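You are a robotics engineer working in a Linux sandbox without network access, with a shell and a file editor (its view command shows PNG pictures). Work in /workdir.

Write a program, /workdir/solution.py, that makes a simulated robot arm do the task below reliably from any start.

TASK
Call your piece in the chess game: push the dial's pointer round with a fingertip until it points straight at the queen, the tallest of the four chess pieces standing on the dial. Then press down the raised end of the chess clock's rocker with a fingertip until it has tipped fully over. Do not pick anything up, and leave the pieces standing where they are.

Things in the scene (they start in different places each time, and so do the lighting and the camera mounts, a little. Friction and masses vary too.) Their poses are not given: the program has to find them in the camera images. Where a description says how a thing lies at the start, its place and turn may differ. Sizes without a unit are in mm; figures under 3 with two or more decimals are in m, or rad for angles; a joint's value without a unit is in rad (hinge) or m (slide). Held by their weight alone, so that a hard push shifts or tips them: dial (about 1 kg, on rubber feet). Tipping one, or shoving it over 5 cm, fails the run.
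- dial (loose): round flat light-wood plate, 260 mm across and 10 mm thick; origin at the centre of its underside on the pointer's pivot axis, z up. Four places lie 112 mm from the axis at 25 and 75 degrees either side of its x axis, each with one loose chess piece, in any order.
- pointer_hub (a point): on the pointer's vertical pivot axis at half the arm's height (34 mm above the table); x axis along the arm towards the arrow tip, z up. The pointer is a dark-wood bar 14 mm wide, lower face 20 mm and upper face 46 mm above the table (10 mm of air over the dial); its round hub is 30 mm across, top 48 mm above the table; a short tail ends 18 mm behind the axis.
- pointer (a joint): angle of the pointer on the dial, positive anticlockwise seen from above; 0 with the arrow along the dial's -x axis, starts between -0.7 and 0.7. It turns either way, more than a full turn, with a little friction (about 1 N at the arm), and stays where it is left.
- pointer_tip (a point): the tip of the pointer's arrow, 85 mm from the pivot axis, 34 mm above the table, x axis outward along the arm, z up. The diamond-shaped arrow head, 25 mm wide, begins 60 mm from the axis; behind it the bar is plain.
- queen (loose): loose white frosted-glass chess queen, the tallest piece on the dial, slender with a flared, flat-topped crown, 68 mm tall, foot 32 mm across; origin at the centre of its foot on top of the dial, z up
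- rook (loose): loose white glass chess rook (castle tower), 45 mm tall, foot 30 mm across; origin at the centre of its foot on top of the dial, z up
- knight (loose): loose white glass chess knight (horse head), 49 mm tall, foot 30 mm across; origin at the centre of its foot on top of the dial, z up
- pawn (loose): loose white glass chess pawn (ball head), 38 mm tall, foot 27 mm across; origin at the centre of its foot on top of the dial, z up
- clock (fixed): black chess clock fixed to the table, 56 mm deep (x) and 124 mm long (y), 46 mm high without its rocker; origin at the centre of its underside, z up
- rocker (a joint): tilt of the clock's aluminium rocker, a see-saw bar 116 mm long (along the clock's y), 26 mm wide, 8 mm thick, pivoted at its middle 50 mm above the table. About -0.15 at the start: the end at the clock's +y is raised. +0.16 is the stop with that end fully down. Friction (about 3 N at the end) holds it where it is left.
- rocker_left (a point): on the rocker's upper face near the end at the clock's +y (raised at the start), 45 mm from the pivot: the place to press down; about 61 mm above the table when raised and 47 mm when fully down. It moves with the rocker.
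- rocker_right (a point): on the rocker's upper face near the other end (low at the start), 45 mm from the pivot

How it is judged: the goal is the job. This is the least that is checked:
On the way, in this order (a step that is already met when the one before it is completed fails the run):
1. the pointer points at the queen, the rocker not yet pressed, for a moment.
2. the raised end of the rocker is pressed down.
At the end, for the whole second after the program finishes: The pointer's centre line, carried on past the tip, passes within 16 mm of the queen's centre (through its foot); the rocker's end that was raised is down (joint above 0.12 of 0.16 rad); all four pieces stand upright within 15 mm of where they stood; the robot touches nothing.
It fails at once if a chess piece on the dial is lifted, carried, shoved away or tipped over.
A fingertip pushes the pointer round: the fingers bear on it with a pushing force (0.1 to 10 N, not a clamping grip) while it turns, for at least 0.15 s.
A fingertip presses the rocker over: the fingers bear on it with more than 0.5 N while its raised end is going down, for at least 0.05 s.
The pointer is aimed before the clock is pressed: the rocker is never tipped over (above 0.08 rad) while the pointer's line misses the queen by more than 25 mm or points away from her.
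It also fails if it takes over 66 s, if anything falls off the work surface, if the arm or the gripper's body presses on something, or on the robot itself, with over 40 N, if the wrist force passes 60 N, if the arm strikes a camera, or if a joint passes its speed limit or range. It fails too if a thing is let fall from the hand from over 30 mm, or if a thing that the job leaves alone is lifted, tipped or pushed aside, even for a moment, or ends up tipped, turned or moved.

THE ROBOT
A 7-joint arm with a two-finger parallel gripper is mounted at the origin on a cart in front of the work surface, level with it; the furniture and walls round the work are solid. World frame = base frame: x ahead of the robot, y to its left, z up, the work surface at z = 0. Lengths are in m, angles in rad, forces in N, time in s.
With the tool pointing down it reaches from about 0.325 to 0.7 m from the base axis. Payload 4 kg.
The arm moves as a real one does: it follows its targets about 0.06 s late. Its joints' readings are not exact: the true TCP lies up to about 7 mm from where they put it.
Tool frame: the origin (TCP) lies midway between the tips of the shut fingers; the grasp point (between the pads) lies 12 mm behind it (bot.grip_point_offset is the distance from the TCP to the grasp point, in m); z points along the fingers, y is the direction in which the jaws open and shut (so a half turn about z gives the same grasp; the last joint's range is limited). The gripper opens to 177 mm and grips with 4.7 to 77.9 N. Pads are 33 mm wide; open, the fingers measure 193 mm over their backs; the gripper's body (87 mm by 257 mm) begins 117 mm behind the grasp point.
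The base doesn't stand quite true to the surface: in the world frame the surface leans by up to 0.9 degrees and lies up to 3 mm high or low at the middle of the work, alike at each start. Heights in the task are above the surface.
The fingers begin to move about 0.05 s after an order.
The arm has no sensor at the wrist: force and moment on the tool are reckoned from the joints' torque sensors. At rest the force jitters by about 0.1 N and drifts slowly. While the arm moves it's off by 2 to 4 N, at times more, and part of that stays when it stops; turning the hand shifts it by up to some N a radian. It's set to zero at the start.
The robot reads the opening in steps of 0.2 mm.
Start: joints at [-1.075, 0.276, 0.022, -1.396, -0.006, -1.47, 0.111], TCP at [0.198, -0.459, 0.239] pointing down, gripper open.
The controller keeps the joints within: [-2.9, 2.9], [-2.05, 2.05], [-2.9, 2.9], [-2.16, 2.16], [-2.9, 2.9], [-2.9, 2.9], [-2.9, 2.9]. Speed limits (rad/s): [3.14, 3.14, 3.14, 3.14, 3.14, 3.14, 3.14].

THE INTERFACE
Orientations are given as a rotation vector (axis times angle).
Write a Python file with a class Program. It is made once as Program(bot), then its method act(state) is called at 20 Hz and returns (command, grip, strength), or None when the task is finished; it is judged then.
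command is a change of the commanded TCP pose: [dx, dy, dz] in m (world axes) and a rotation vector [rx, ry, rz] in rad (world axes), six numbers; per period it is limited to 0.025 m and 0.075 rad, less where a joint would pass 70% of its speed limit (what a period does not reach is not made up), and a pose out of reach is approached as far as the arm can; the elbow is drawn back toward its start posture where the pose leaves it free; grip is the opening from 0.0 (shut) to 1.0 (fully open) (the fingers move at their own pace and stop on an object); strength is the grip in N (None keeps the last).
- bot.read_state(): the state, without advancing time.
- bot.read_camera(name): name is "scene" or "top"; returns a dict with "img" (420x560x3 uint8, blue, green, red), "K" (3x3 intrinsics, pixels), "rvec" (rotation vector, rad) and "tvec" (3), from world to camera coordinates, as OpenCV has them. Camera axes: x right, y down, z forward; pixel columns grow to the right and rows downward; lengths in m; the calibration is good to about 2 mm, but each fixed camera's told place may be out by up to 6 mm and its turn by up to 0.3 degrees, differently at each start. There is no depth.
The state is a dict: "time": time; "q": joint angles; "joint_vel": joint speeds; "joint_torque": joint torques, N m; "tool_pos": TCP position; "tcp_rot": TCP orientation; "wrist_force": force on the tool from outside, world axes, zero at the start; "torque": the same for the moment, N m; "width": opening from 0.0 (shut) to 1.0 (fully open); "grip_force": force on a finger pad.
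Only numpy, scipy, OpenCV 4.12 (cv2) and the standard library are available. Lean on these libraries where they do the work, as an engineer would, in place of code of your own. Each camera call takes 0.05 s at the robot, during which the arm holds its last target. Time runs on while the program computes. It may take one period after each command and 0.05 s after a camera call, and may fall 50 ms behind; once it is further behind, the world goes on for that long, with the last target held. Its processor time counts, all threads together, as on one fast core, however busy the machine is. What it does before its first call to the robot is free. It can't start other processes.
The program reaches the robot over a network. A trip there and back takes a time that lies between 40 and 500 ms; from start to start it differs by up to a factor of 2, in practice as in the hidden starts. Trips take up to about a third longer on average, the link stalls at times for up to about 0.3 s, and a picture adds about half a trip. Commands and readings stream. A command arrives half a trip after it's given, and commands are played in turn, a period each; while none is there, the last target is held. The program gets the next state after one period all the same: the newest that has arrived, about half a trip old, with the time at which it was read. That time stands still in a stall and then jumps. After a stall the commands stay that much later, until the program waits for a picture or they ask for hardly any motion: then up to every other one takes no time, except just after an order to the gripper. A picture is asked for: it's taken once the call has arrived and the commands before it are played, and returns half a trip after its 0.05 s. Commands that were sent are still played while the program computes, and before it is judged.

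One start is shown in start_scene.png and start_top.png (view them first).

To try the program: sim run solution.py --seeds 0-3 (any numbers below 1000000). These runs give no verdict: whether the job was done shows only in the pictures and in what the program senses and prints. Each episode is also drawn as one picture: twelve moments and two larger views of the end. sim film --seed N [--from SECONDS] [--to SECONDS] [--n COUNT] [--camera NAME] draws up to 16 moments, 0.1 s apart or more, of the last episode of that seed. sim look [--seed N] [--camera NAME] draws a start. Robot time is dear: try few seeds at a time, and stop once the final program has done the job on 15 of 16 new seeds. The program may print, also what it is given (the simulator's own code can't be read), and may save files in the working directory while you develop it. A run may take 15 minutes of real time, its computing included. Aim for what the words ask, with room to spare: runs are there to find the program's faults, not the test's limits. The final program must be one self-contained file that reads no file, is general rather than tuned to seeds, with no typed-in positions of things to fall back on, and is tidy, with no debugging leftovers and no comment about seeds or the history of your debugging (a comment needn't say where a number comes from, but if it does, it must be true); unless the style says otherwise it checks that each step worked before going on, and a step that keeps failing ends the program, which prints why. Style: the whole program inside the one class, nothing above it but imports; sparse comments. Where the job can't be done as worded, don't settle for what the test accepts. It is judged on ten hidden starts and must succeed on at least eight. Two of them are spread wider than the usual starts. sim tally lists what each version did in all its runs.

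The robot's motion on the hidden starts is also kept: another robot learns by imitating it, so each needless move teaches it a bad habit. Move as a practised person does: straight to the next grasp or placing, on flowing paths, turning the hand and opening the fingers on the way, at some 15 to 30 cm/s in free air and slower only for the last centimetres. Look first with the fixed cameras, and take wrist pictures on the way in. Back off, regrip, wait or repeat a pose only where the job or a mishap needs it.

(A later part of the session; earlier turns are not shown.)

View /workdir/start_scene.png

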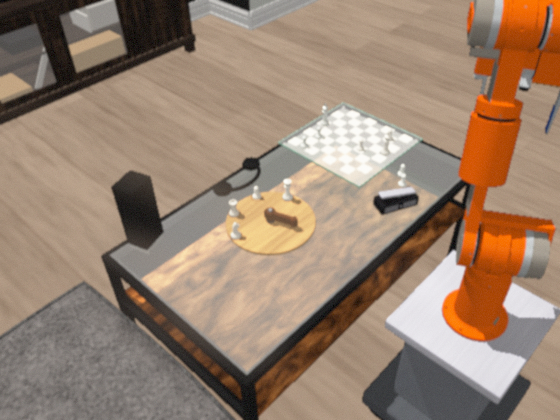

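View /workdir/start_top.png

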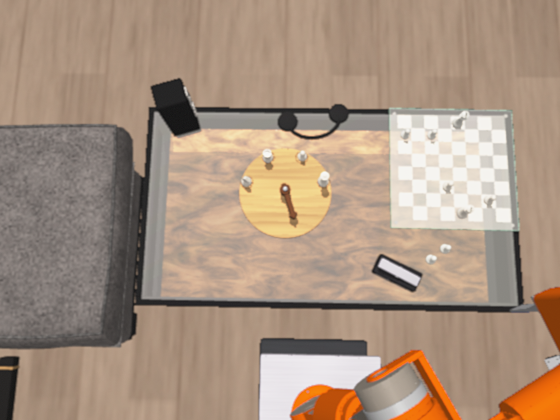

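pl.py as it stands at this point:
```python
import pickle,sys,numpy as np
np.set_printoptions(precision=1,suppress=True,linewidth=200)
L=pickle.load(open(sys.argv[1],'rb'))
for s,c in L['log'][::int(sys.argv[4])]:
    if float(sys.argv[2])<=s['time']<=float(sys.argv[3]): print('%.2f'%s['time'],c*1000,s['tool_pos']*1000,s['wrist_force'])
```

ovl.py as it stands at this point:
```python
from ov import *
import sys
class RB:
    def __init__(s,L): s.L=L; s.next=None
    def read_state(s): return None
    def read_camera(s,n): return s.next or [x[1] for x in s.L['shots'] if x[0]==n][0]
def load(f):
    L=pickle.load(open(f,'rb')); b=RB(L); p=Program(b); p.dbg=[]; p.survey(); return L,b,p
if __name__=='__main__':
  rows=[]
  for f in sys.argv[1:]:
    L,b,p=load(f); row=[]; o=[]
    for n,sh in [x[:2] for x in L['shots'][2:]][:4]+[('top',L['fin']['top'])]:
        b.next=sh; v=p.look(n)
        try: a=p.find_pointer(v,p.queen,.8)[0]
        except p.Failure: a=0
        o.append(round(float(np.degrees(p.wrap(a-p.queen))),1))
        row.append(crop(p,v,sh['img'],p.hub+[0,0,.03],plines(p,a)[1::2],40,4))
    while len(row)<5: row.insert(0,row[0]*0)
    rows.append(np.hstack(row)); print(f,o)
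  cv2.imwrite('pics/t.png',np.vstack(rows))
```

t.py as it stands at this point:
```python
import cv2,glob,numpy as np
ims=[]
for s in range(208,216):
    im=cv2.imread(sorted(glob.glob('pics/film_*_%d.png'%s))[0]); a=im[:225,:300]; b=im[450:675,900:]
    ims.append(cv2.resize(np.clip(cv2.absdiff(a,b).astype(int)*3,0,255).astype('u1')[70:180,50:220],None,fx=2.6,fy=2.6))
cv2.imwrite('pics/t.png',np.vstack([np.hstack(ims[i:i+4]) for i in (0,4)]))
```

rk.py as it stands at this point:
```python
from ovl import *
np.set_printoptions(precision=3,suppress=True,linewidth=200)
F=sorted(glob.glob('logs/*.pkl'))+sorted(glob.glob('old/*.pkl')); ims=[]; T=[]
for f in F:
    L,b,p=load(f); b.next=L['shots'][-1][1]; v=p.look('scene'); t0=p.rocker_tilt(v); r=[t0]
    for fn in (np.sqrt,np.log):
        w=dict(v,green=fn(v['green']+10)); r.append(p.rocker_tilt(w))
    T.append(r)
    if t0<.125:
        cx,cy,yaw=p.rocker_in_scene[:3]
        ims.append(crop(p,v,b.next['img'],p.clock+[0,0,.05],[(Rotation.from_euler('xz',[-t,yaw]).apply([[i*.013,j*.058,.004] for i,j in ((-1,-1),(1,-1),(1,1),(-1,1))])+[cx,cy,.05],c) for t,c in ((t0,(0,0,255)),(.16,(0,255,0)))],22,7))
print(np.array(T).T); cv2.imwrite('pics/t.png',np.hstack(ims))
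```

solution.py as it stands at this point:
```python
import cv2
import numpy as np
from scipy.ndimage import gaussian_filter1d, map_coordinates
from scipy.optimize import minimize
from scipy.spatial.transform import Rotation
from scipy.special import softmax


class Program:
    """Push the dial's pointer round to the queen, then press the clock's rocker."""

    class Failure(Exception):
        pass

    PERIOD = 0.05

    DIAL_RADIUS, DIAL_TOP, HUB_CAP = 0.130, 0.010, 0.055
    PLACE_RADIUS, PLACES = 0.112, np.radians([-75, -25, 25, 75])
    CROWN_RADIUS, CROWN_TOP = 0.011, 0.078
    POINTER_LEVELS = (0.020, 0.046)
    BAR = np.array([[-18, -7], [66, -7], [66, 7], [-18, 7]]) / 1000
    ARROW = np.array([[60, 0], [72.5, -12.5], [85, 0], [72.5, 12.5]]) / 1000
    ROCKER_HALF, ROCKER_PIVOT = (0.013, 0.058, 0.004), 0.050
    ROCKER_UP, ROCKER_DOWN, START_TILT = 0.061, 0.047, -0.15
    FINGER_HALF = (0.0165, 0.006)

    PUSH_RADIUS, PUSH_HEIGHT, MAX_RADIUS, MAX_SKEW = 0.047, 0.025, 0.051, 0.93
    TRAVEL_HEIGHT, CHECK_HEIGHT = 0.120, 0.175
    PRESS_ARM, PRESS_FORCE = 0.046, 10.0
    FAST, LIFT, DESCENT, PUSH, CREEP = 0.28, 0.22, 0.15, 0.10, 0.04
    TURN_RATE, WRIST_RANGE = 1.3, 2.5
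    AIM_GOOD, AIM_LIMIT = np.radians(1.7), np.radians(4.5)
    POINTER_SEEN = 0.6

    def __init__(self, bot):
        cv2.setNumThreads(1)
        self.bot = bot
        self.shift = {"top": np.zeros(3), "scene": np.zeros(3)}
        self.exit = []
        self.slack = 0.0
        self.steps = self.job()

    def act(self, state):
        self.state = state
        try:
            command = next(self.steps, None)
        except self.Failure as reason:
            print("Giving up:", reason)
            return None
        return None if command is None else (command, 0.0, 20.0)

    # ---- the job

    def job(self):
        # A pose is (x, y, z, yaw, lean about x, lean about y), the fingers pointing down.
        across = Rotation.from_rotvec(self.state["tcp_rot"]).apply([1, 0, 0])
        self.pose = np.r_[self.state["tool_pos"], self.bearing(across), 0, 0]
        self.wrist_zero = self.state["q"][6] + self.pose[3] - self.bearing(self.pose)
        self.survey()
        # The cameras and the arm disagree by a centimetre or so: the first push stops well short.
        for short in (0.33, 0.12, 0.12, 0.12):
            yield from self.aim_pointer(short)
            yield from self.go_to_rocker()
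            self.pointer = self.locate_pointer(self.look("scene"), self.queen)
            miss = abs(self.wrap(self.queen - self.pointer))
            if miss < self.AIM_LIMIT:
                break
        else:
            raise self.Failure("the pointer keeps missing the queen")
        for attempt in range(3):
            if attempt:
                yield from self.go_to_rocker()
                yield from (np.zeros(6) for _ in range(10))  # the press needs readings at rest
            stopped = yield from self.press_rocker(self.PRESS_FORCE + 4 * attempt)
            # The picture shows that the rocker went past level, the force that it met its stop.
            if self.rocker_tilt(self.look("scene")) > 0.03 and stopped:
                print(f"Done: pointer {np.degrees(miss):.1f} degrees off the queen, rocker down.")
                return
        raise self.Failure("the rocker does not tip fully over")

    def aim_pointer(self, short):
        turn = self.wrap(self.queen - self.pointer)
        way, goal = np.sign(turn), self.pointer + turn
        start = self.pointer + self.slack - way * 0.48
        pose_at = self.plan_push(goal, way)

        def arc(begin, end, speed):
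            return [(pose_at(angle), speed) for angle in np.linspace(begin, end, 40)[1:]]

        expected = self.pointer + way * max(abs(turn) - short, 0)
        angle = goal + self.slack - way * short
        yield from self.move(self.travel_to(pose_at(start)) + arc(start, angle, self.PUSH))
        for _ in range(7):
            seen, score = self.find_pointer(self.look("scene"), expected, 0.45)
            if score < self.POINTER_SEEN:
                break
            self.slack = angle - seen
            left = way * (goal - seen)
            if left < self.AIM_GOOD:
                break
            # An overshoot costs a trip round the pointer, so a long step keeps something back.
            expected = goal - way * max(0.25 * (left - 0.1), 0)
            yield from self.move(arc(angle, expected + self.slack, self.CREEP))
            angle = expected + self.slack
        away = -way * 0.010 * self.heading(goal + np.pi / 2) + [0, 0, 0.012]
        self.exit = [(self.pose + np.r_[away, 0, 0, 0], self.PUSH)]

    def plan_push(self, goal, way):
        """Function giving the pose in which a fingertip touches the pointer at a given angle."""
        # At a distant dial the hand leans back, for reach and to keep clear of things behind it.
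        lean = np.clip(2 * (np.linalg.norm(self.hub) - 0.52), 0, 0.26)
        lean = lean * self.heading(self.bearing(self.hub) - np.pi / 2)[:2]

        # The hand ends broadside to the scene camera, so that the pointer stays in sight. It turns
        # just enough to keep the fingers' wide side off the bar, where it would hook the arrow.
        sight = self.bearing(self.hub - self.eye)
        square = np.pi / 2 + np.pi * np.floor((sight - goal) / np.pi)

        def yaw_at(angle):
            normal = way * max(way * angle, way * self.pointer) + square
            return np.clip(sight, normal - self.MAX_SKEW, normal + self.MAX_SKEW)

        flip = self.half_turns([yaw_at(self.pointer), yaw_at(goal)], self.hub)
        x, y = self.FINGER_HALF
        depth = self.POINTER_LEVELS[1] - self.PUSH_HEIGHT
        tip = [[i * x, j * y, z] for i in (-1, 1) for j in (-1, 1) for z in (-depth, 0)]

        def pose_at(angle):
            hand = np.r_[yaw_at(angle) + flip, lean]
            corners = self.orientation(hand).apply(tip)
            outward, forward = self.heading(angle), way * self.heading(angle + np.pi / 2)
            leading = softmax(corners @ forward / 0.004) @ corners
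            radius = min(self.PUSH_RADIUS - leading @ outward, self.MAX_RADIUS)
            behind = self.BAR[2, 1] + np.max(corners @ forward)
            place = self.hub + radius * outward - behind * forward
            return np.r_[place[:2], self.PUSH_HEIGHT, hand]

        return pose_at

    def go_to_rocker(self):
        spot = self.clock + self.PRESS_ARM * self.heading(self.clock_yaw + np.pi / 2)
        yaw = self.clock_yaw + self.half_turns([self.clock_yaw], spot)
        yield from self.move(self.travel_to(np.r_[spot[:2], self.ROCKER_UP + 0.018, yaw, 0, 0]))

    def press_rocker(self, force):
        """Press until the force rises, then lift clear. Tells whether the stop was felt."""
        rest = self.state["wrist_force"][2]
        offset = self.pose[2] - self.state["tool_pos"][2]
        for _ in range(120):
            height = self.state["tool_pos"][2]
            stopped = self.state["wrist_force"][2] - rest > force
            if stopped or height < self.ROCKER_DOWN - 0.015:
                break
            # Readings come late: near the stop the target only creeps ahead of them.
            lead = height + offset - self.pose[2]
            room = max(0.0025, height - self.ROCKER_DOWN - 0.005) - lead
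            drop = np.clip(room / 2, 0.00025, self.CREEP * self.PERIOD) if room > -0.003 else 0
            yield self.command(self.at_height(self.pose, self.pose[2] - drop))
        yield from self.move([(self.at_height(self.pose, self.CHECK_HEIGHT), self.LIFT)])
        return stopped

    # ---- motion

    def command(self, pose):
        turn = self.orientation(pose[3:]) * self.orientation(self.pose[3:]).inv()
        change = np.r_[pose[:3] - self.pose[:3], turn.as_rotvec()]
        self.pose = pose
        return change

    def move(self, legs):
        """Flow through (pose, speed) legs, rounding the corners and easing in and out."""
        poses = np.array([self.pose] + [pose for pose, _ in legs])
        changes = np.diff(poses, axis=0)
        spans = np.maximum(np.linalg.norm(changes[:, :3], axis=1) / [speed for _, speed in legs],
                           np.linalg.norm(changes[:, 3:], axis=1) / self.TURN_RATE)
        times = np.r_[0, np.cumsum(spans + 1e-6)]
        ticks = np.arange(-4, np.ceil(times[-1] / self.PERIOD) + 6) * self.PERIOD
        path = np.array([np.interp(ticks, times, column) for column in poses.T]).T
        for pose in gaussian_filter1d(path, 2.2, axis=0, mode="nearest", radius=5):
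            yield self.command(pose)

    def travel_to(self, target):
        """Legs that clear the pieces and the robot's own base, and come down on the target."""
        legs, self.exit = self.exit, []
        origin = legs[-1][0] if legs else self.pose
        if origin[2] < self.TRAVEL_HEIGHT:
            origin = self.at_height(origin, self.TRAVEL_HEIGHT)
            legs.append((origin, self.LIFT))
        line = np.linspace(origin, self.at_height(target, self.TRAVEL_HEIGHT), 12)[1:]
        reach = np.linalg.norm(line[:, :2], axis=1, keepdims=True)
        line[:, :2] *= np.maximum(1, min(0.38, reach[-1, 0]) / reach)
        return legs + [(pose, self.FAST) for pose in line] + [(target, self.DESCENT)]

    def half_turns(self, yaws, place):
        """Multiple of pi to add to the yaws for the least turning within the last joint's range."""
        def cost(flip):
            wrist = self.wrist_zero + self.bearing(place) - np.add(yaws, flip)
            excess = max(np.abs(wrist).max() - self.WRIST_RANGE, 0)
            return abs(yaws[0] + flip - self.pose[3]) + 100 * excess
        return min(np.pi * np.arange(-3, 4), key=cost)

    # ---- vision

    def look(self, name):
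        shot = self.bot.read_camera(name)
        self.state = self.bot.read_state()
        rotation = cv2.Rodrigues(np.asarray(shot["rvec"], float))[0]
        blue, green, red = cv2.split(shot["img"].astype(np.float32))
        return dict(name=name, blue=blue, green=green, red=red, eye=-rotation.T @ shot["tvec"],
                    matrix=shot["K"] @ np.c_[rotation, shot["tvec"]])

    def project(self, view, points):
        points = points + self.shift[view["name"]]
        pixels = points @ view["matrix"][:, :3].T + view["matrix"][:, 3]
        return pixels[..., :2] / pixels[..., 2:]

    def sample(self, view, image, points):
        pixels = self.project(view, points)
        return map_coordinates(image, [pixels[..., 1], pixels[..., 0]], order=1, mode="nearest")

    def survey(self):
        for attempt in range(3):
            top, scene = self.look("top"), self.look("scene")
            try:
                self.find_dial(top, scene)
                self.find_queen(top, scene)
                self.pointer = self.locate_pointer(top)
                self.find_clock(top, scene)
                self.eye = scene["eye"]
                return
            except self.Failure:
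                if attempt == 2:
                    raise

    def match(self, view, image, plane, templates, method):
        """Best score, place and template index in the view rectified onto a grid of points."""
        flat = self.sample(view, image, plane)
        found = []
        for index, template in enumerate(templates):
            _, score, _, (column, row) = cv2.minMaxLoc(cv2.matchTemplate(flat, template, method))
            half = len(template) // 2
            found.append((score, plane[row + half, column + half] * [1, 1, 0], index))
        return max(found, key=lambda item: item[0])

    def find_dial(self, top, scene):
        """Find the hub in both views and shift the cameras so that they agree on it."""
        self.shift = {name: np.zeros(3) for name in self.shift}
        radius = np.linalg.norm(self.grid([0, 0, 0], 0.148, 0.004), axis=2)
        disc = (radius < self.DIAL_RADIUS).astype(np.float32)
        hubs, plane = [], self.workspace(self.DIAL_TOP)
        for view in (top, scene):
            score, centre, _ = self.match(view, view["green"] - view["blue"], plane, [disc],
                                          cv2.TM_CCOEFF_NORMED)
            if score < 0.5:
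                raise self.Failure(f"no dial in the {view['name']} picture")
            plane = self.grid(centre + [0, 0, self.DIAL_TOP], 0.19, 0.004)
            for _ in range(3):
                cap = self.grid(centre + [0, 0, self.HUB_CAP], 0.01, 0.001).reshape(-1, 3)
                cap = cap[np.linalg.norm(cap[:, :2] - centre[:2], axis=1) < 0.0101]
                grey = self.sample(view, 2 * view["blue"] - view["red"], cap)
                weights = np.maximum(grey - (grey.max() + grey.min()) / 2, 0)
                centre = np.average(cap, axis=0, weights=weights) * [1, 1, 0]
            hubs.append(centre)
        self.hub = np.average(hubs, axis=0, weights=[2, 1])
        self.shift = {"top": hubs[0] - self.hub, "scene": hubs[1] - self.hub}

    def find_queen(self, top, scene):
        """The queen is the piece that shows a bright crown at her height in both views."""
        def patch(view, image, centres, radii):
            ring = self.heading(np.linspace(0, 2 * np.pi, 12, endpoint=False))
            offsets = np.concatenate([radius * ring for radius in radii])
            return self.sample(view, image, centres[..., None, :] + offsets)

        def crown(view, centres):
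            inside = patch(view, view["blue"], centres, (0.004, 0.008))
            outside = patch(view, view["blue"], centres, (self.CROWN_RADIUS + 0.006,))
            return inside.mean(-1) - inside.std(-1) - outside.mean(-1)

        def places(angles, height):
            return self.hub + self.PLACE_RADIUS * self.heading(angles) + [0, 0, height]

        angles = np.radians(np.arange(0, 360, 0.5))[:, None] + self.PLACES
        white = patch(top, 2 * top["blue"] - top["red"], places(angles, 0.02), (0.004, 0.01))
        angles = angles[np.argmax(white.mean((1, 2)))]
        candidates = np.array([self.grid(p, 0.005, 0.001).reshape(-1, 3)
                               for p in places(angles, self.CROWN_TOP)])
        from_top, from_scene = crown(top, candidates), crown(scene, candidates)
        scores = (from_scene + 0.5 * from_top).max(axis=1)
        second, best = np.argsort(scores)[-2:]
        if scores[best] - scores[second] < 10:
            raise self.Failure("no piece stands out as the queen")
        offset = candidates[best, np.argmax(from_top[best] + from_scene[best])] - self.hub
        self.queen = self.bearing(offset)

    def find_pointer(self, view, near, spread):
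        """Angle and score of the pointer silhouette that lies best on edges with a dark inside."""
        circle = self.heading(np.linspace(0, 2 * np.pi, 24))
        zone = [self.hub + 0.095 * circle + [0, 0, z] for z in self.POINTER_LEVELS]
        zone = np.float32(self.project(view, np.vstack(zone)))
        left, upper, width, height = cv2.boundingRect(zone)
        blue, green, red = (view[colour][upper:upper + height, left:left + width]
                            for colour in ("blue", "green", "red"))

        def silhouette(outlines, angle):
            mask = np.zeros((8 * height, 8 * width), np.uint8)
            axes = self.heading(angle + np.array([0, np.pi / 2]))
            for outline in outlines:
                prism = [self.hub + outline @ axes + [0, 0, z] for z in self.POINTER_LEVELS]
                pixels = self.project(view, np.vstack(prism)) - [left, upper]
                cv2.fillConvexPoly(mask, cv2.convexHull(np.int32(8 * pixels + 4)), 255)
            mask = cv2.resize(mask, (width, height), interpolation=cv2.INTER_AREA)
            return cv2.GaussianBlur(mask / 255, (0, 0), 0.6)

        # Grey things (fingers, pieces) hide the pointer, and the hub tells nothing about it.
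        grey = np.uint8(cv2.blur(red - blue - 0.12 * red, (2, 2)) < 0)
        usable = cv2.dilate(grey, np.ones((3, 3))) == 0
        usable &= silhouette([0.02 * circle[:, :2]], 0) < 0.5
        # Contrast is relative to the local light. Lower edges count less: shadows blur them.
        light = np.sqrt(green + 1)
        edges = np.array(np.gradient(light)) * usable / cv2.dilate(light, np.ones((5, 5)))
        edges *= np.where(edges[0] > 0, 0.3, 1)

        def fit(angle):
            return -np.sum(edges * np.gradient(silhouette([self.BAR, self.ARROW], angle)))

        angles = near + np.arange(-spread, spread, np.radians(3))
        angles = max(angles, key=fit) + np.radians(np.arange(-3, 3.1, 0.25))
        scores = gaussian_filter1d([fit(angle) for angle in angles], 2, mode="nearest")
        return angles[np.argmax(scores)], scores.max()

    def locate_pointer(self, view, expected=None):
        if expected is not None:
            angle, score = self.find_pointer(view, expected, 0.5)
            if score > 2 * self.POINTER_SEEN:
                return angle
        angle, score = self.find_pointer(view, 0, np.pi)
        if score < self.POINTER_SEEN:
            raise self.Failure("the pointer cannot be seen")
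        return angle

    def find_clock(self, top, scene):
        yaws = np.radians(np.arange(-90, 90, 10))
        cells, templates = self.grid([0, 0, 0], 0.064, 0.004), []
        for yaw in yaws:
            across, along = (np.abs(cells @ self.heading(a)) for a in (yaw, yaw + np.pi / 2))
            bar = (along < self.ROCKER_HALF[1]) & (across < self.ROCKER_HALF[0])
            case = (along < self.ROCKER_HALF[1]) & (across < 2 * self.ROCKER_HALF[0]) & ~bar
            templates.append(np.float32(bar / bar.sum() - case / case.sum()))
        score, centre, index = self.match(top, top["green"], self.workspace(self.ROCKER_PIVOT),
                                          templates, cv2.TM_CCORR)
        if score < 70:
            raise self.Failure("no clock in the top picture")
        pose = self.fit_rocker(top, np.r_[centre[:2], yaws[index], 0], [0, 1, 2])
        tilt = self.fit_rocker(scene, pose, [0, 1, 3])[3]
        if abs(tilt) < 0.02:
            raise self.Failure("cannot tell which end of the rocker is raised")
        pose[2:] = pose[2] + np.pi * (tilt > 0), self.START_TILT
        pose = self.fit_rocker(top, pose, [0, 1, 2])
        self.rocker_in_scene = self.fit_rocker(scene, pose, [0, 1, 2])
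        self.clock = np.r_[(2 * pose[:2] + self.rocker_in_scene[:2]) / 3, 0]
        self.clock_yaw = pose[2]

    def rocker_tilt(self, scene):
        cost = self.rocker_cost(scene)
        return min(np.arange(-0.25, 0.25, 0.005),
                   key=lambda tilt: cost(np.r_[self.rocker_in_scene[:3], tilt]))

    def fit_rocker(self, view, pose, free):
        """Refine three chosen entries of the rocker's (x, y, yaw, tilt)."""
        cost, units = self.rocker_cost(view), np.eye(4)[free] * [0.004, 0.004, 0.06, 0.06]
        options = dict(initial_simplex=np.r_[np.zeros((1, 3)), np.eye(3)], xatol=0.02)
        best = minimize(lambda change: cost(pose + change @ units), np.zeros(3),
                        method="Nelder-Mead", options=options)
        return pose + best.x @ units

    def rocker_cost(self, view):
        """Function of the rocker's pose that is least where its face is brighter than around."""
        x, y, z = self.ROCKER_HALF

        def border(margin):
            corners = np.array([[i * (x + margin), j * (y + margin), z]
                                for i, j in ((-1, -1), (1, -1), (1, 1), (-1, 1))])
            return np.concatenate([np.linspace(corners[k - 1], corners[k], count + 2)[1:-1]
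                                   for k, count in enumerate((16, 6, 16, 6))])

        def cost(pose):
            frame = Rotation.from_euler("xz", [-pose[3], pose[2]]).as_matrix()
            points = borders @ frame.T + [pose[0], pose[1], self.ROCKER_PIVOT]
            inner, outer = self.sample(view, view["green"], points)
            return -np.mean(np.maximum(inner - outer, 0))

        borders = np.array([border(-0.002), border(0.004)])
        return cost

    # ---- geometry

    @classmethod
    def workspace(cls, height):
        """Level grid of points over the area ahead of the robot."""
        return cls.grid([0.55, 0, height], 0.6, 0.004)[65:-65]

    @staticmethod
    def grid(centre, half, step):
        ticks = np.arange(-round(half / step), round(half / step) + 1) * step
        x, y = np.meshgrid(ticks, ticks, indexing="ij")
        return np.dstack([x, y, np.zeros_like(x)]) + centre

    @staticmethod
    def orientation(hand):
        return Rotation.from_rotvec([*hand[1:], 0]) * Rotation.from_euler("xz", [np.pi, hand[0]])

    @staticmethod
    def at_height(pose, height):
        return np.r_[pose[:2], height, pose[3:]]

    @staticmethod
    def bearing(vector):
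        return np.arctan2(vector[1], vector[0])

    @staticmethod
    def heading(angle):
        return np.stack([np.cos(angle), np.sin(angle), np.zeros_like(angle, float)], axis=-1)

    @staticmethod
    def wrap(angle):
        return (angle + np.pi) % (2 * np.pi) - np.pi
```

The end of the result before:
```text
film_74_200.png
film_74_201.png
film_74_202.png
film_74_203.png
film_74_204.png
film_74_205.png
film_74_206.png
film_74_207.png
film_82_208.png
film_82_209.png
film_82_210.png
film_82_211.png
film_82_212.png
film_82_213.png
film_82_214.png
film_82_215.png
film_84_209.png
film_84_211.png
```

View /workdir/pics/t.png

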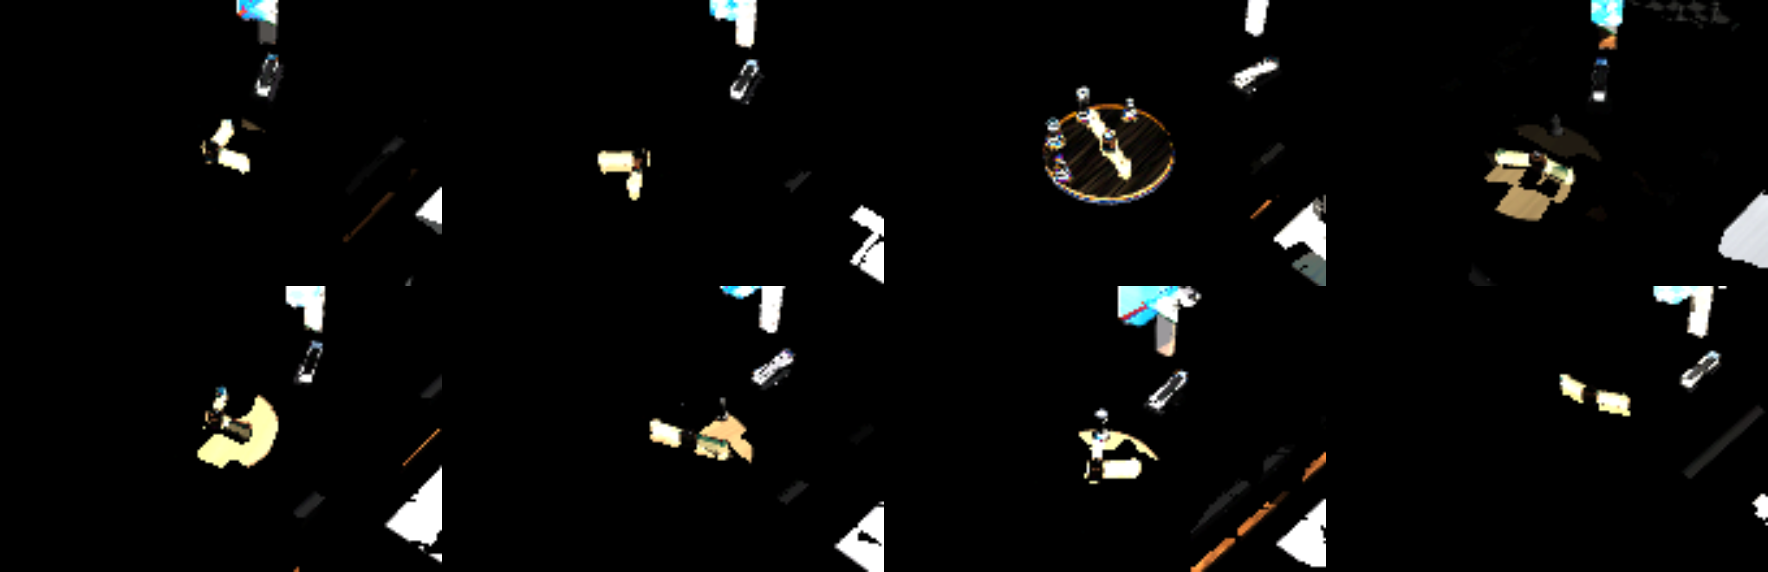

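```bash
cd /workdir; mv logs/* old; sim run dev.py --seeds 210 | grep -v printed; sim tally | tail -2; python3 pl.py logs/*.pkl 3.3 9 2; sim film --seed 210 --from 3.8 --to 7.0 --n 16; cat > t.py <<'E'
from ovl import *
f=glob.glob('logs/*.pkl')[0]
L,b,p=load(f); v=p.look('scene'); r=[]
for n,sh,_,st in L['shots'][1:5]:
    c=p.heading(np.linspace(0,6.28,40))
    r.append(crop(p,v,sh['img'],p.hub+[0,0,.03],[(p.hub+[0,0,.01]+.13*c,(0,0,255)),(st['tool_pos']+.002*c,(0,255,0))],52,4))
print(p.shift,np.degrees(p.pointer))
cv2.imwrite('pics/t.png',np.hstack(r))
E
python3 t.py; cp pics/part_*_210.png pics/u.png
```

View /workdir/pics/t.png

View /workdir/pics/u.png

```text
seed 210: ran (16.24 s, 0.07 s of it while the program computed)
  peaks (forces smoothed over 0.04 s; joint_speed as a share of its limit): {'wrist_N': 23.65, 'joint_speed': 0.45}
    t=0.6 top err 177.3 score 4.0
    t=6.6 scene err 6.4 score 1.8
    t=7.6 scene err -1.1 score 1.6
    t=10.7 scene err -2.6 score 2.8
    tilt 0.170
    Done: pointer 2.6 degrees off the queen, rocker down.
    FINAL t=14.8 top err -6.7 score 3.7
    logs/89917.pkl [0.506 0.198 0.   ] -16 [ 0.429 -0.169  0.   ] -0.13 qmax [1.08 0.57 0.46 1.95 0.16 1.47 1.37]
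seed 210 drawn, picture: /workdir/pics/film_85_210.png
1 run
version 13, solution.py as it stands: 16 runs, on seeds 200-215; peak wrist force 26 N, highest fall 0 mm, largest shift of a thing to be left alone 12 mm
version 14, dev.py: 3 runs, on seeds 209-211; peak wrist force 26 N, highest fall 0 mm, largest shift of a thing to be left alone 12 mm
3.38 [454.7 165.1 114.5] [416.5  81.2 138.9] [-1.2 -0.9  1.1]
3.48 [457.8 172.7 102.6] [428.1 108.4 133.8] [-1.9  0.1  0.6]
3.58 [458.5 174.6  88.3] [438.3 132.7 128.7] [-1.7 -0.7 -1.1]
3.66 [458.6 174.7  73.4] [445.  149.1 123.9] [-2.2 -1.8  0.4]
3.78 [458.6 174.7  58.5] [452.4 170.3 112. ] [-2.6 -1.2 -2.4]
3.88 [458.3 175.3  44.4] [456.8 175.7 101.7] [-1.7  1.1  0.6]
3.98 [457.2 177.6  33.3] [457.2 173.8  85.8] [-0.5  0.2 -1.8]
4.08 [455.  183.   27.2] [457.4 170.   71.9] [-1.8 -0.6  0.6]
4.17 [452.9 190.6  25.3] [457.4 170.1  58.4] [-1.6  0.4  0.1]
4.28 [451.8 198.7  25. ] [456.7 171.   44. ] [-2.9 -0.2  0.6]
4.38 [452.2 206.2  25. ] [455.3 175.2  34.6] [-2.4 -0.1 -2. ]
4.48 [453.7 213.2  25. ] [452.9 183.1  30. ] [-1.2  0.4  1.1]
4.58 [456.1 220.   25. ] [449.3 189.8  27.8] [-1.2  0.1 -1.9]
4.68 [459.3 226.3  25. ] [449.6 198.4  27.8] [-3.2 -0.9 -1.6]
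4.78 [463.3 232.2  25. ] [450.7 206.   27.9] [-2.5  0.2  0.8]
4.88 [468.2 237.6  25. ] [451.3 213.1  27.6] [-4.8 -1.1  2.4]
4.97 [474.2 242.6  25. ] [452.9 219.8  27.3] [-5.5 -2.3  2.1]
5.08 [481.6 247.3  25. ] [456.  229.9  27.2] [-4.9 -0.9 -0.7]
5.17 [490.2 250.9  25. ] [459.7 235.6  27.1] [-4.  -0.5 -0.6]
5.28 [499.6 252.7  25. ] [465.2 241.5  27. ] [-1.6 -0.5 -1.2]
5.38 [509.2 252.1  25. ] [471.6 246.9  26.9] [-6.8  0.4  1.4]
5.48 [518.6 249.4  25. ] [479.5 251.7  26.9] [-5.1  0.9 -1.7]
5.58 [527.2 244.9  25. ] [488.7 254.6  26.9] [-5.8  1.8 -3. ]
5.67 [534.6 238.9  25. ] [498.5 255.   27.2] [-1.8  1.2 -1.1]
5.78 [540.1 232.3  25. ] [510.4 252.4  27.7] [-3.1  0.5 -2.3]
5.88 [543.2 227.1  25. ] [520.3 247.5  28. ] [-3.7  0.6 -2.5]
5.96 [544.4 224.7  25. ] [526.9 243.3  28.1] [-3.8  3.2 -1.7]
6.08 [544.6 224.1  25. ] [536.8 234.8  28.7] [-3.6  2.7 -0.2]
6.17 [544.7 224.   25. ] [541.  229.2  28.9] [-3.2  1.5 -2. ]
6.67 [544.7 223.7  25. ] [544.6 222.2  29.1] [-1.9  0.6  0.3]
6.76 [545.  222.6  25. ] [544.6 222.2  29. ] [-2.1  0.7  0.4]
6.88 [545.4 221.   25. ] [544.6 222.2  28.9] [-2.6  1.2  1. ]
6.98 [545.7 219.7  25. ] [544.7 222.2  28.8] [-3.   1.4  0.6]
7.06 [545.8 219.2  25. ] [544.7 222.   28.8] [-2.9  1.5  1.1]
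7.17 [545.8 219.1  25. ] [544.7 221.5  28.9] [-2.   1.3  0.5]
7.66 [545.9 219.3  25.2] [544.8 218.1  28.9] [-3.5  2.2  0.6]
7.78 [546.2 220.4  26.7] [544.8 217.9  28.8] [-3.5  1.9  2. ]
7.86 [546.9 223.   31.7] [544.9 217.9  28.8] [-3.   1.3  1. ]
7.97 [547.7 226.1  42.4] [544.9 217.6  28.7] [-3.3  0.9 -0.3]
8.07 [548.3 228.1  59.2] [544.9 217.4  28.7] [-2.8 -0.6 -1.5]
8.18 [548.3 228.3  79.4] [544.  217.6  31.2] [-1.2  1.  -1.3]
8.28 [547.3 225.2  98.7] [544.9 218.9  39.2] [-0.2 -0.1 -1.6]
8.36 [544.  215.  112.3] [546.6 220.3  52.1] [ 0.5 -0.2 -1.5]
8.47 [537.8 195.7 118.4] [546.9 222.3  75. ] [-1.4 -1.4 -1.5]
8.57 [529.8 170.9 119.9] [546.3 222.3  93.7] [-1.2  0.2 -0.8]
8.68 [521.3 144.4 120. ] [544.  216.8 111.1] [-1.6  1.4 -0.7]
8.77 [512.7 117.7 120. ] [542.  203.9 120.6] [-0.5  0.4  0.9]
8.88 [504.1  91.1 120. ] [531.7 178.2 123.4] [-0.8  2.3  1.1]
8.97 [495.5  64.4 120. ] [522.9 153.  123.7] [-0.4  0.2  0.4]
picture: /workdir/pics/part_2_210.png
{'top': array([ 0.00157289, -0.00736062,  0.        ]), 'scene': array([-0.00314578,  0.01472123,  0.        ])} 161.74999999999903
```

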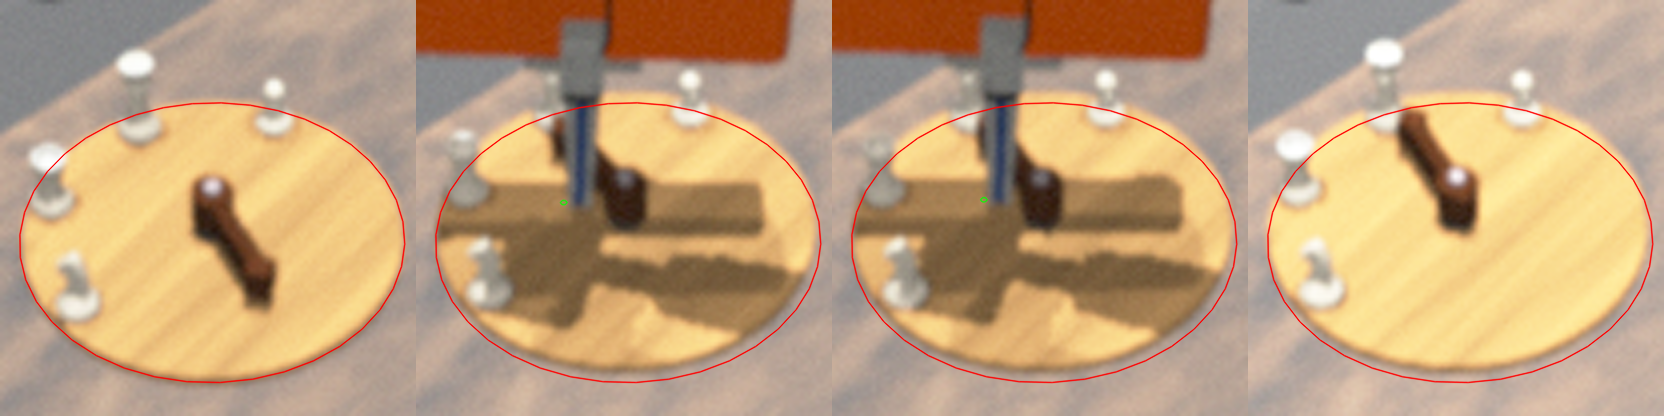

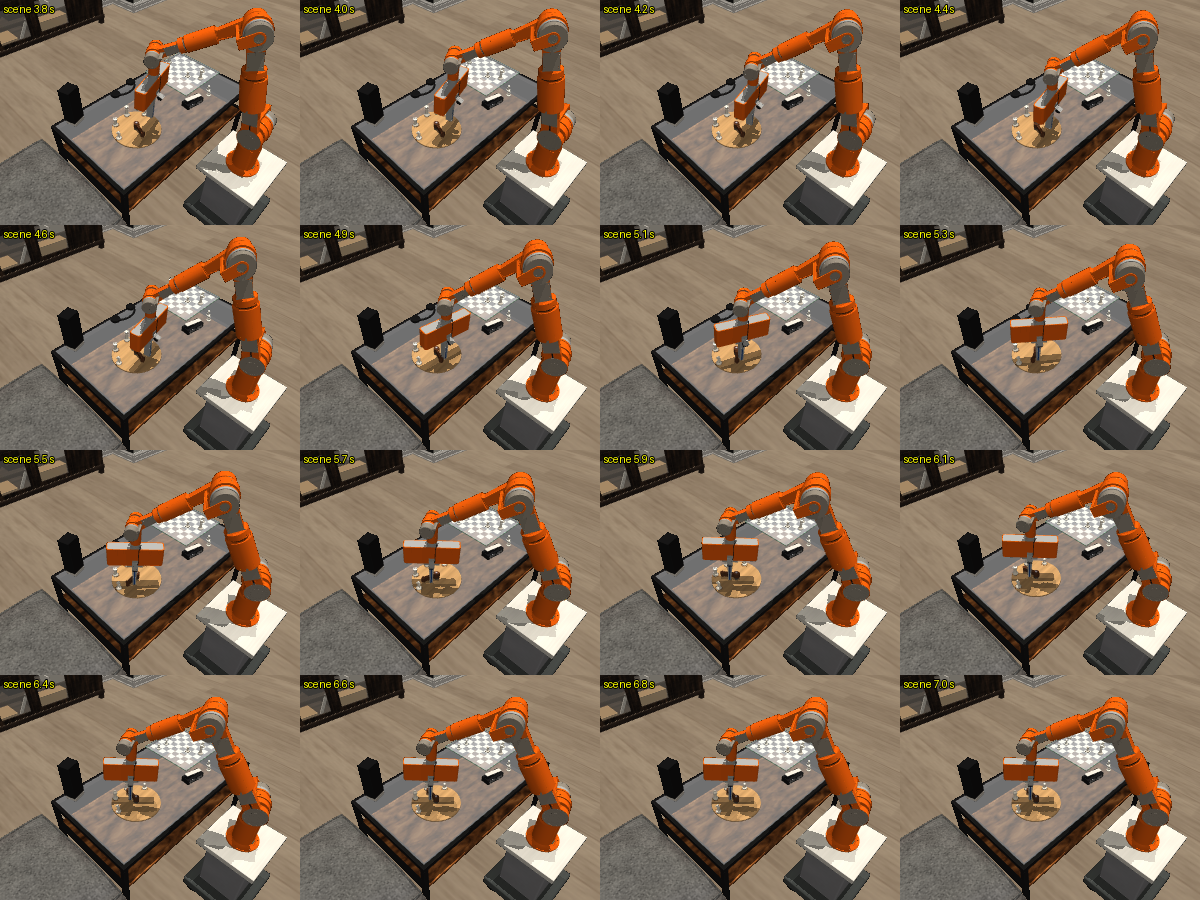

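```bash
cd /workdir; python3 - <<'E'
s=open('solution.py').read()
def rep(a,b):
    global s
    assert s.count(a)==1,a
    s=s.replace(a,b)
def between(a,b,new):
    global s
    i=s.index(a); j=s.index(b,i); s=s[:i]+new+s[j:]
rep("    def find_clock",'''    def find_fingertip(self, view):
        """Level offset of the fingertips from their reading, seen on the edge of the blue pads."""
        axes = Rotation.from_rotvec(self.state["tcp_rot"]).as_matrix().T
        side = np.sign(axes[0] @ (view["eye"] - self.state["tool_pos"]))
        tips = self.grid(self.state["tool_pos"] + side * self.FINGER_HALF[0] * axes[0], 0.03, 0.001)
        blueness = np.maximum(view["blue"] - view["red"], 0)

        def strip(across, lengths):
            points = tips[:, :, None] + across * axes[1] - np.outer(lengths, axes[2])
            return self.sample(view, blueness, points).mean(axis=2)

        pad, end = np.linspace(0.004, 0.04, 10), np.array([0.002, 0.005])
        scores = (strip(0, pad) - np.maximum(strip(-0.008, pad), strip(0.008, pad))
                  + (strip(0, end) - strip(0, -end)) / 2)
        best = np.unravel_index(np.argmax(scores), scores.shape)
        self.fs = scores.max()
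        return (tips[best] - tips.mean(axis=(0, 1))) * (scores[best] > 10)

    def find_clock''')
between("        def border(margin)","    # ---- geometry",'''        corners = np.array([[-1, -1], [1, -1], [1, 1], [-1, 1]])
        outlines = np.array([np.c_[corners * [x + margin, y + margin], np.full(4, z)]
                             for margin in (-0.002, 0.004)])

        def cost(pose):
            frame = Rotation.from_euler("xz", [-pose[3], pose[2]]).as_matrix()
            starts = outlines @ frame.T + [pose[0], pose[1], self.ROCKER_PIVOT]
            ends = np.roll(starts, 1, axis=1)
            lengths = np.linalg.norm(self.project(view, starts) - self.project(view, ends), axis=2)
            points = np.linspace(starts, ends, 18, axis=2)[:, :, 2:-2]
            inner, outer = self.sample(view, view["green"], points)
            return -np.maximum(inner - outer, 0).mean(axis=1) @ lengths.mean(axis=0)

        return cost

''')
rep("self.ROCKER_HALF\n\n        corners","self.ROCKER_HALF\n        corners")
open('solution.py','w').write(s)
E
cat > t.py <<'E'
from ovl import *
np.set_printoptions(precision=3,suppress=True,linewidth=220)
ims=[];T=[];O=[]
for f in sorted(glob.glob('logs/*.pkl')+glob.glob('old/*.pkl')):
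    L,b,p=load(f); o=''
    pose=p.fit_rocker(p.look('top'),np.r_[p.clock[:2],p.clock_yaw,0],[0,1,2]); t0=p.fit_rocker(p.look('scene'),pose,[0,1,3])[3]
    b.next=L['shots'][-1][1]; T.append((p.clock_yaw,t0,p.rocker_tilt(p.look('scene'))))
    first=True
    for n,sh,_,st in [x for x in L['shots'][2:] if x[3]['tool_pos'][2]<.045][:3]:
        b.next=sh; v=p.look(n); p.state=st; d=p.find_fingertip(v); a=p.find_pointer(v,p.queen,.8)[0]
        R=Rotation.from_rotvec(st['tcp_rot']); c=R.apply([[i*.0165,j*.006,z] for i in(-1,1) for j in(-1,1) for z in(0,-.017)])+st['tool_pos']-p.hub
        nn=p.heading(a+np.pi/2); w=-np.sign(c.mean(0)@nn); gap=lambda d:-.007-(w*(c+d)@nn).max()
        o+=' | %5.0f %5.0f s%2.0f gap %5.1f->%5.1f'%(d[0]*1e3,d[1]*1e3,p.fs,gap(0)*1e3,gap(d)*1e3); O.append([*d[:2],gap(0),gap(d)])
        if first:
            sd=np.sign(R.apply([1,0,0])@(v['eye']-st['tool_pos'])); ln=R.apply([[sd*.0165,0,0],[sd*.0165,0,-.04]])+st['tool_pos']
            ims.append(crop(p,v,sh['img'],st['tool_pos']+[0,0,.03],[(ln,(0,0,255)),(ln+d,(0,255,0))],22,5)); first=False
    print('%-11s'%f.split('/')[1],'%4.0f'%np.degrees(p.queen),o)
print(np.array(sorted(T)).T); O=np.array(O)*1e3; print(O.mean(0),O.std(0))
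while len(ims)%7: ims.append(ims[0]*0)
cv2.imwrite('pics/t.png',np.vstack([np.hstack(ims[i:i+7]) for i in range(0,len(ims),7)]))
E
python3 t.py
```

View /workdir/pics/t.png

```text
89917.pkl    -16  |     6   -21 s50 gap   7.7->-12.1 |     6   -19 s52 gap   9.8-> -6.7
108533.pkl   -51  |     5   -11 s46 gap  -6.0-> -8.0 |     5   -10 s49 gap  -3.1-> -1.2 |     5   -10 s49 gap  -2.8-> -0.4
118114.pkl   106  |     5    -9 s52 gap  -2.7-> -0.6 |     6    -9 s60 gap  -4.3-> -6.5 |     6   -10 s63 gap  -4.6-> -7.5
119907.pkl   -19  |     9   -18 s57 gap   9.3-> -7.9 |     8   -18 s58 gap   9.0-> -7.8 |     8   -18 s54 gap   9.6-> -6.1
124147.pkl   -59  |     8   -19 s24 gap  -5.7->-12.3 |     7   -17 s20 gap  -7.8-> -7.8 |     8   -17 s19 gap  -8.1-> -6.4
129188.pkl    -2  |     7   -10 s71 gap  -1.3->  5.0 |     8   -10 s71 gap   1.5-> 11.4
130059.pkl   -90  |     9   -18 s46 gap  -1.0->-15.5 |     9   -18 s42 gap  -2.7->-13.9 |     9   -18 s43 gap  -3.8->-13.4
133533.pkl   -19  |     9   -15 s44 gap   1.6->-12.9 |     9   -17 s51 gap   2.8->-10.5
136318.pkl    36  |     7   -19 s45 gap   1.6->-15.6 |     6   -18 s44 gap   5.2->-13.1
139356.pkl   -56  |     4   -22 s46 gap  -7.4-> -9.7 |     4   -22 s33 gap -11.5-> -6.9 |     5   -22 s23 gap -12.1-> -4.6
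144109.pkl    -4  |     4   -16 s28 gap   5.0->-11.4 |     4   -16 s25 gap   3.9->-12.1 |     3   -15 s27 gap   5.7-> -9.1
148947.pkl   -89  |     9   -10 s50 gap  -3.3->-15.1 |     8    -9 s51 gap  -2.7->-11.3 |     8   -10 s50 gap  -2.4->-10.2
151536.pkl    76  |     0    -0 s 8 gap   1.5->  1.5 |    12   -13 s13 gap   0.8->-13.5 |    13   -13 s13 gap   0.8->-14.9
71006.pkl     50  |     3   -18 s62 gap  -6.6->-13.2 |     2   -15 s61 gap  -4.7->-15.7
77572.pkl    -10  |     7   -21 s56 gap  -8.2->  1.8 |    10   -21 s75 gap  -7.2-> 11.3
86570.pkl    -56  |     9   -13 s54 gap  -3.1-> -9.2 |    10   -13 s56 gap  -1.9-> -4.0 |     9   -13 s56 gap  -2.6-> -3.2
89482.pkl    -77  |     5   -20 s79 gap  -2.8->-10.5 |     5   -18 s78 gap  -4.0-> -7.2 |     6   -20 s71 gap  -2.8-> -4.1
91680.pkl     16  |     9   -16 s49 gap   2.3->-16.1 |    11   -18 s43 gap   6.1->-14.0
92367.pkl     43  |     5   -19 s68 gap  -2.6->-14.8 |     5   -19 s66 gap   3.0->-15.2 |     7   -22 s63 gap  -1.2-> 19.9
94303.pkl    -97  |     7   -16 s49 gap  -2.4->-16.2 |     7   -16 s50 gap  -2.5->-12.7 |     7   -16 s48 gap  -3.2->-12.6
97391.pkl     58  |     6   -14 s19 gap  -7.0->-16.3 |     7   -15 s20 gap  -4.0->-19.2 |    12   -20 s21 gap   3.6-> 25.5
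[[-0.19  -0.128 -0.113 -0.094 -0.082 -0.071 -0.054  0.005  0.015  0.185  0.217  0.223  0.228  0.279  0.319  0.331  0.394  0.448  3.547  3.618  3.78 ]
 [-0.084 -0.091 -0.104 -0.115 -0.071 -0.107 -0.114 -0.105 -0.093 -0.088 -0.08  -0.072 -0.095 -0.089 -0.062 -0.081 -0.073 -0.011  0.06  -0.064  0.079]
 [ 0.235  0.215  0.2    0.23   0.2    0.185  0.2    0.155  0.235  0.185  0.19   0.2    0.175  0.135  0.175  0.205  0.175  0.19  -0.25  -0.25  -0.205]]
[  6.929 -15.714  -1.237  -7.726] [2.506 4.399 5.146 8.743]
```

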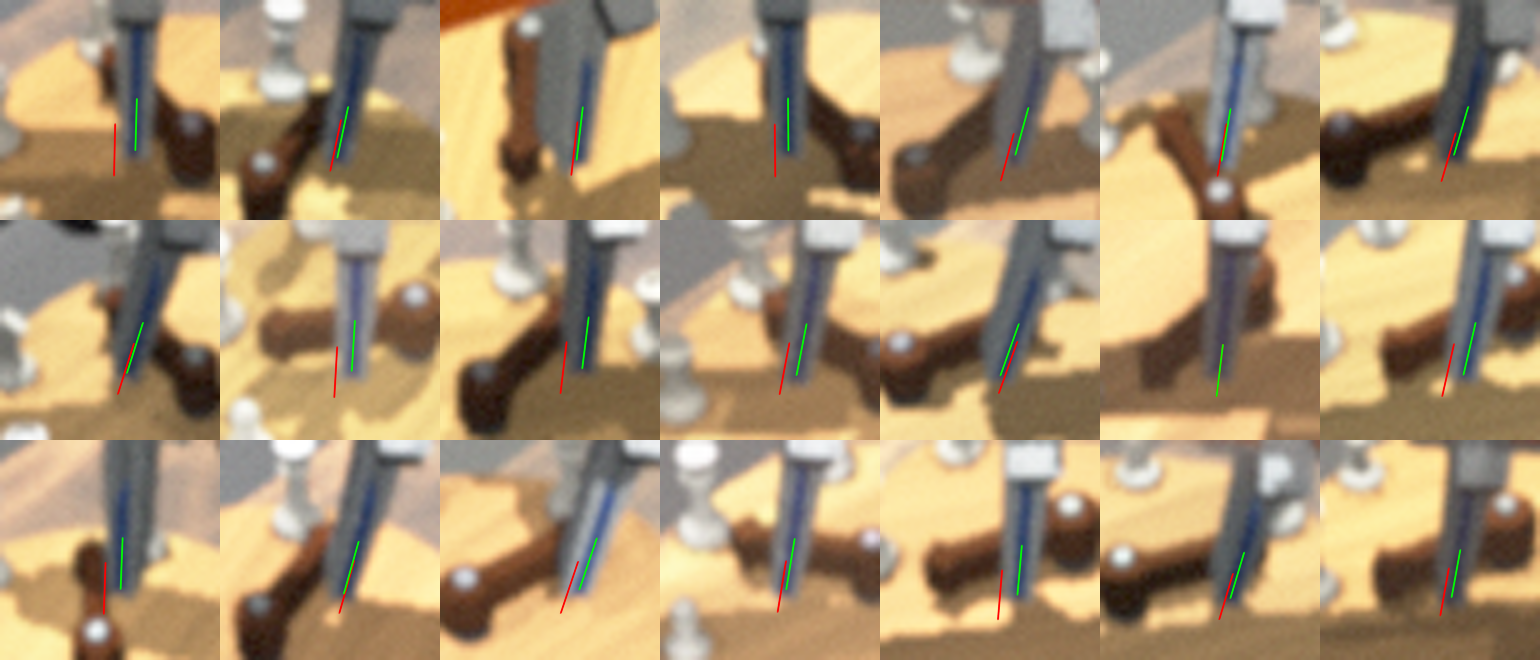

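```bash
cd /workdir; cat > t.py <<'E'
from ovl import *
from scipy.optimize import least_squares
np.set_printoptions(precision=1,suppress=True,linewidth=220)
C=[]
for f in sorted(glob.glob('old/*.pkl')):
    L,b,p=load(f); first=True; way=np.sign(p.wrap(p.queen-p.pointer))
    for n,sh,_,st in [x for x in L['shots'][2:] if x[3]['tool_pos'][2]<.045][:3]:
        b.next=sh; v=p.look(n); p.state=st; d=p.find_fingertip(v); a=p.find_pointer(v,p.queen,.8)[0]
        if p.fs<10: continue
        nn=p.heading(a+np.pi/2); w=-np.sign((st['tool_pos']-p.hub)@nn)
        R=Rotation.from_rotvec(st['tcp_rot']); ray=st['tool_pos']-v['eye']; u=R.apply([0,0,1]); u=u-ray*u[2]/ray[2]
        C.append((R,st['tool_pos']-p.hub,d,w*nn,u))
def res(x,use=1):
    return np.array([(-.007-((R.apply([[i*x[1],j*x[2],z] for i in(-1,1) for j in(-1,1) for z in(0,-.017)])+t+use*(d+x[0]*u))@n).max())*1e3 for R,t,d,n,u in C])
s=least_squares(res,[.01,.0165,.006],loss='cauchy',f_scale=2,x_scale=.001); print(s.x*1e3,s.fun,s.fun.std())
s2=least_squares(lambda x:res([x[0],.0165,.006]),[.01],loss='cauchy',f_scale=2,x_scale=.001); print(s2.x*1e3,s2.fun,s2.fun.std())
D=np.array([d+s.x[0]*u for R,t,d,n,u in C])*1e3; print(D.mean(0),D.std(0),np.abs(D).max(0), res(s.x,0).std())
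E
python3 t.py
cat > rk.py <<'E'
from ovl import *
import v9
np.set_printoptions(precision=2,suppress=True,linewidth=250)
S=[]
for f in sorted(glob.glob('logs/*.pkl')+glob.glob('old/*.pkl')):
    L=pickle.load(open(f,'rb')); S.append((L['shots'][0][1],L['shots'][1][1],L['shots'][-1][1]))
def mk(mode):
  class P(Program):
    def rocker_cost(self,view):
        x,y,z=self.ROCKER_HALF; c=np.array([[-1,-1],[1,-1],[1,1],[-1,1]])
        o=np.array([np.c_[c*[x+m,y+m],np.full(4,z)] for m in mode[2]])
        def cost(pose):
            s=o@Rotation.from_euler('xz',[-pose[3],pose[2]]).as_matrix().T+[pose[0],pose[1],.05]; e=np.roll(s,1,axis=1)
            i,u=self.sample(view,view['green'],np.linspace(s,e,18,axis=2)[:,:,2:-2]); k=np.maximum(i-u,0).mean(1)
            return -(k**mode[1])@[1,mode[0],1,mode[0]]
        return cost
  return P
for mode in [(w,g,m) for w in (.4,1,2) for g in (1,.5) for m in ((-.002,.004),(-.003,.005))]:
    T=[]
    for t,s,e in S:
        p=mk(mode)(Bot(dict(top=[t],scene=[s]))); p.survey(); ok=abs(p.clock_yaw)<1.5
        pose=p.fit_rocker(p.look('top'),np.r_[p.clock[:2],p.wrap(2*p.clock_yaw)/2,0],[0,1,2]); t0=p.fit_rocker(p.look('scene'),pose,[0,1,3])[3]
        p.bot.d['scene']=[e]; v=p.look('scene'); T.append((t0,p.rocker_tilt(v),p.fit_rocker(v,pose,[0,1,3])[3]))
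    T=np.array(T); print(mode,'start',T[:,0].min().round(2),T[:,0].max().round(2),'after',T[:,1].min().round(2),T[:,1].max().round(2),'after-free',T[:,2].min().round(2))
E
python3 rk.py
```

```text
[15.  13.9  5.8] [-0.4 -0.3 -0.3  0.7 -0.8 -0.5  2.9  2.3  2.6 -3.4 -2.6 -3.  -1.1  1.4 -2.3 -2.6 -3.1  1.1  0.4  0.1  2.5  0.4 -0.5 -0.6  2.7  0.9  3.2 -0.7 -0.1 -0.1 -0.1 -1.1 -0.2  0.8  2.   4.1 -1.6 -1.9 -1.8  1.4  1.4  2.5  1.6
  2.4 -0.2  0.8  8.5 -1.8 -0.6 -1.1 -2.5 -2.6 13.6] 2.8054677980709344
[18.2] [-0.6 -0.9 -0.8 -0.9 -1.4 -0.9  2.8  2.2  2.5 -4.  -4.  -4.8 -3.6 -3.  -2.6 -3.1 -3.7  1.8  0.8  0.2  2.6  0.  -1.8 -2.5  3.   1.2  3.6 -0.9 -0.5 -0.6 -0.1 -1.1 -0.4  1.   0.7  0.5 -2.1 -2.7 -2.6  1.1  0.8  1.7  2.2
  3.  -0.2  1.   2.9 -1.9 -1.  -1.5 -2.6 -2.3  7.9] 2.3879533121687486
[-1.9 -4.4 -0. ] [2.5 4.4 0. ] [ 6.9 11.7  0. ] 4.950523775552009
(0.4, 1, (-0.002, 0.004)) start -0.15 -0.09 after 0.08 0.22 after-free -0.12
(0.4, 1, (-0.003, 0.005)) start -0.14 -0.09 after 0.05 0.21 after-free -0.13
(0.4, 0.5, (-0.002, 0.004)) start -0.14 -0.09 after -0.05 0.23 after-free -0.12
(0.4, 0.5, (-0.003, 0.005)) start -0.13 -0.09 after -0.07 0.23 after-free -0.13
(1, 1, (-0.002, 0.004)) start -0.13 -0.09 after 0.09 0.2 after-free -0.0
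(1, 1, (-0.003, 0.005)) start -0.13 -0.09 after 0.07 0.21 after-free 0.01
(1, 0.5, (-0.002, 0.004)) start -0.14 -0.09 after -0.08 0.22 after-free -0.0
(1, 0.5, (-0.003, 0.005)) start -0.14 -0.09 after -0.08 0.21 after-free 0.01
(2, 1, (-0.002, 0.004)) start -0.13 -0.09 after 0.1 0.2 after-free 0.01
(2, 1, (-0.003, 0.005)) start -0.13 -0.04 after 0.09 0.2 after-free 0.01
(2, 0.5, (-0.002, 0.004)) start -0.14 -0.09 after -0.1 0.21 after-free 0.01
(2, 0.5, (-0.003, 0.005)) start -0.14 -0.09 after -0.09 0.21 after-free -0.02
```

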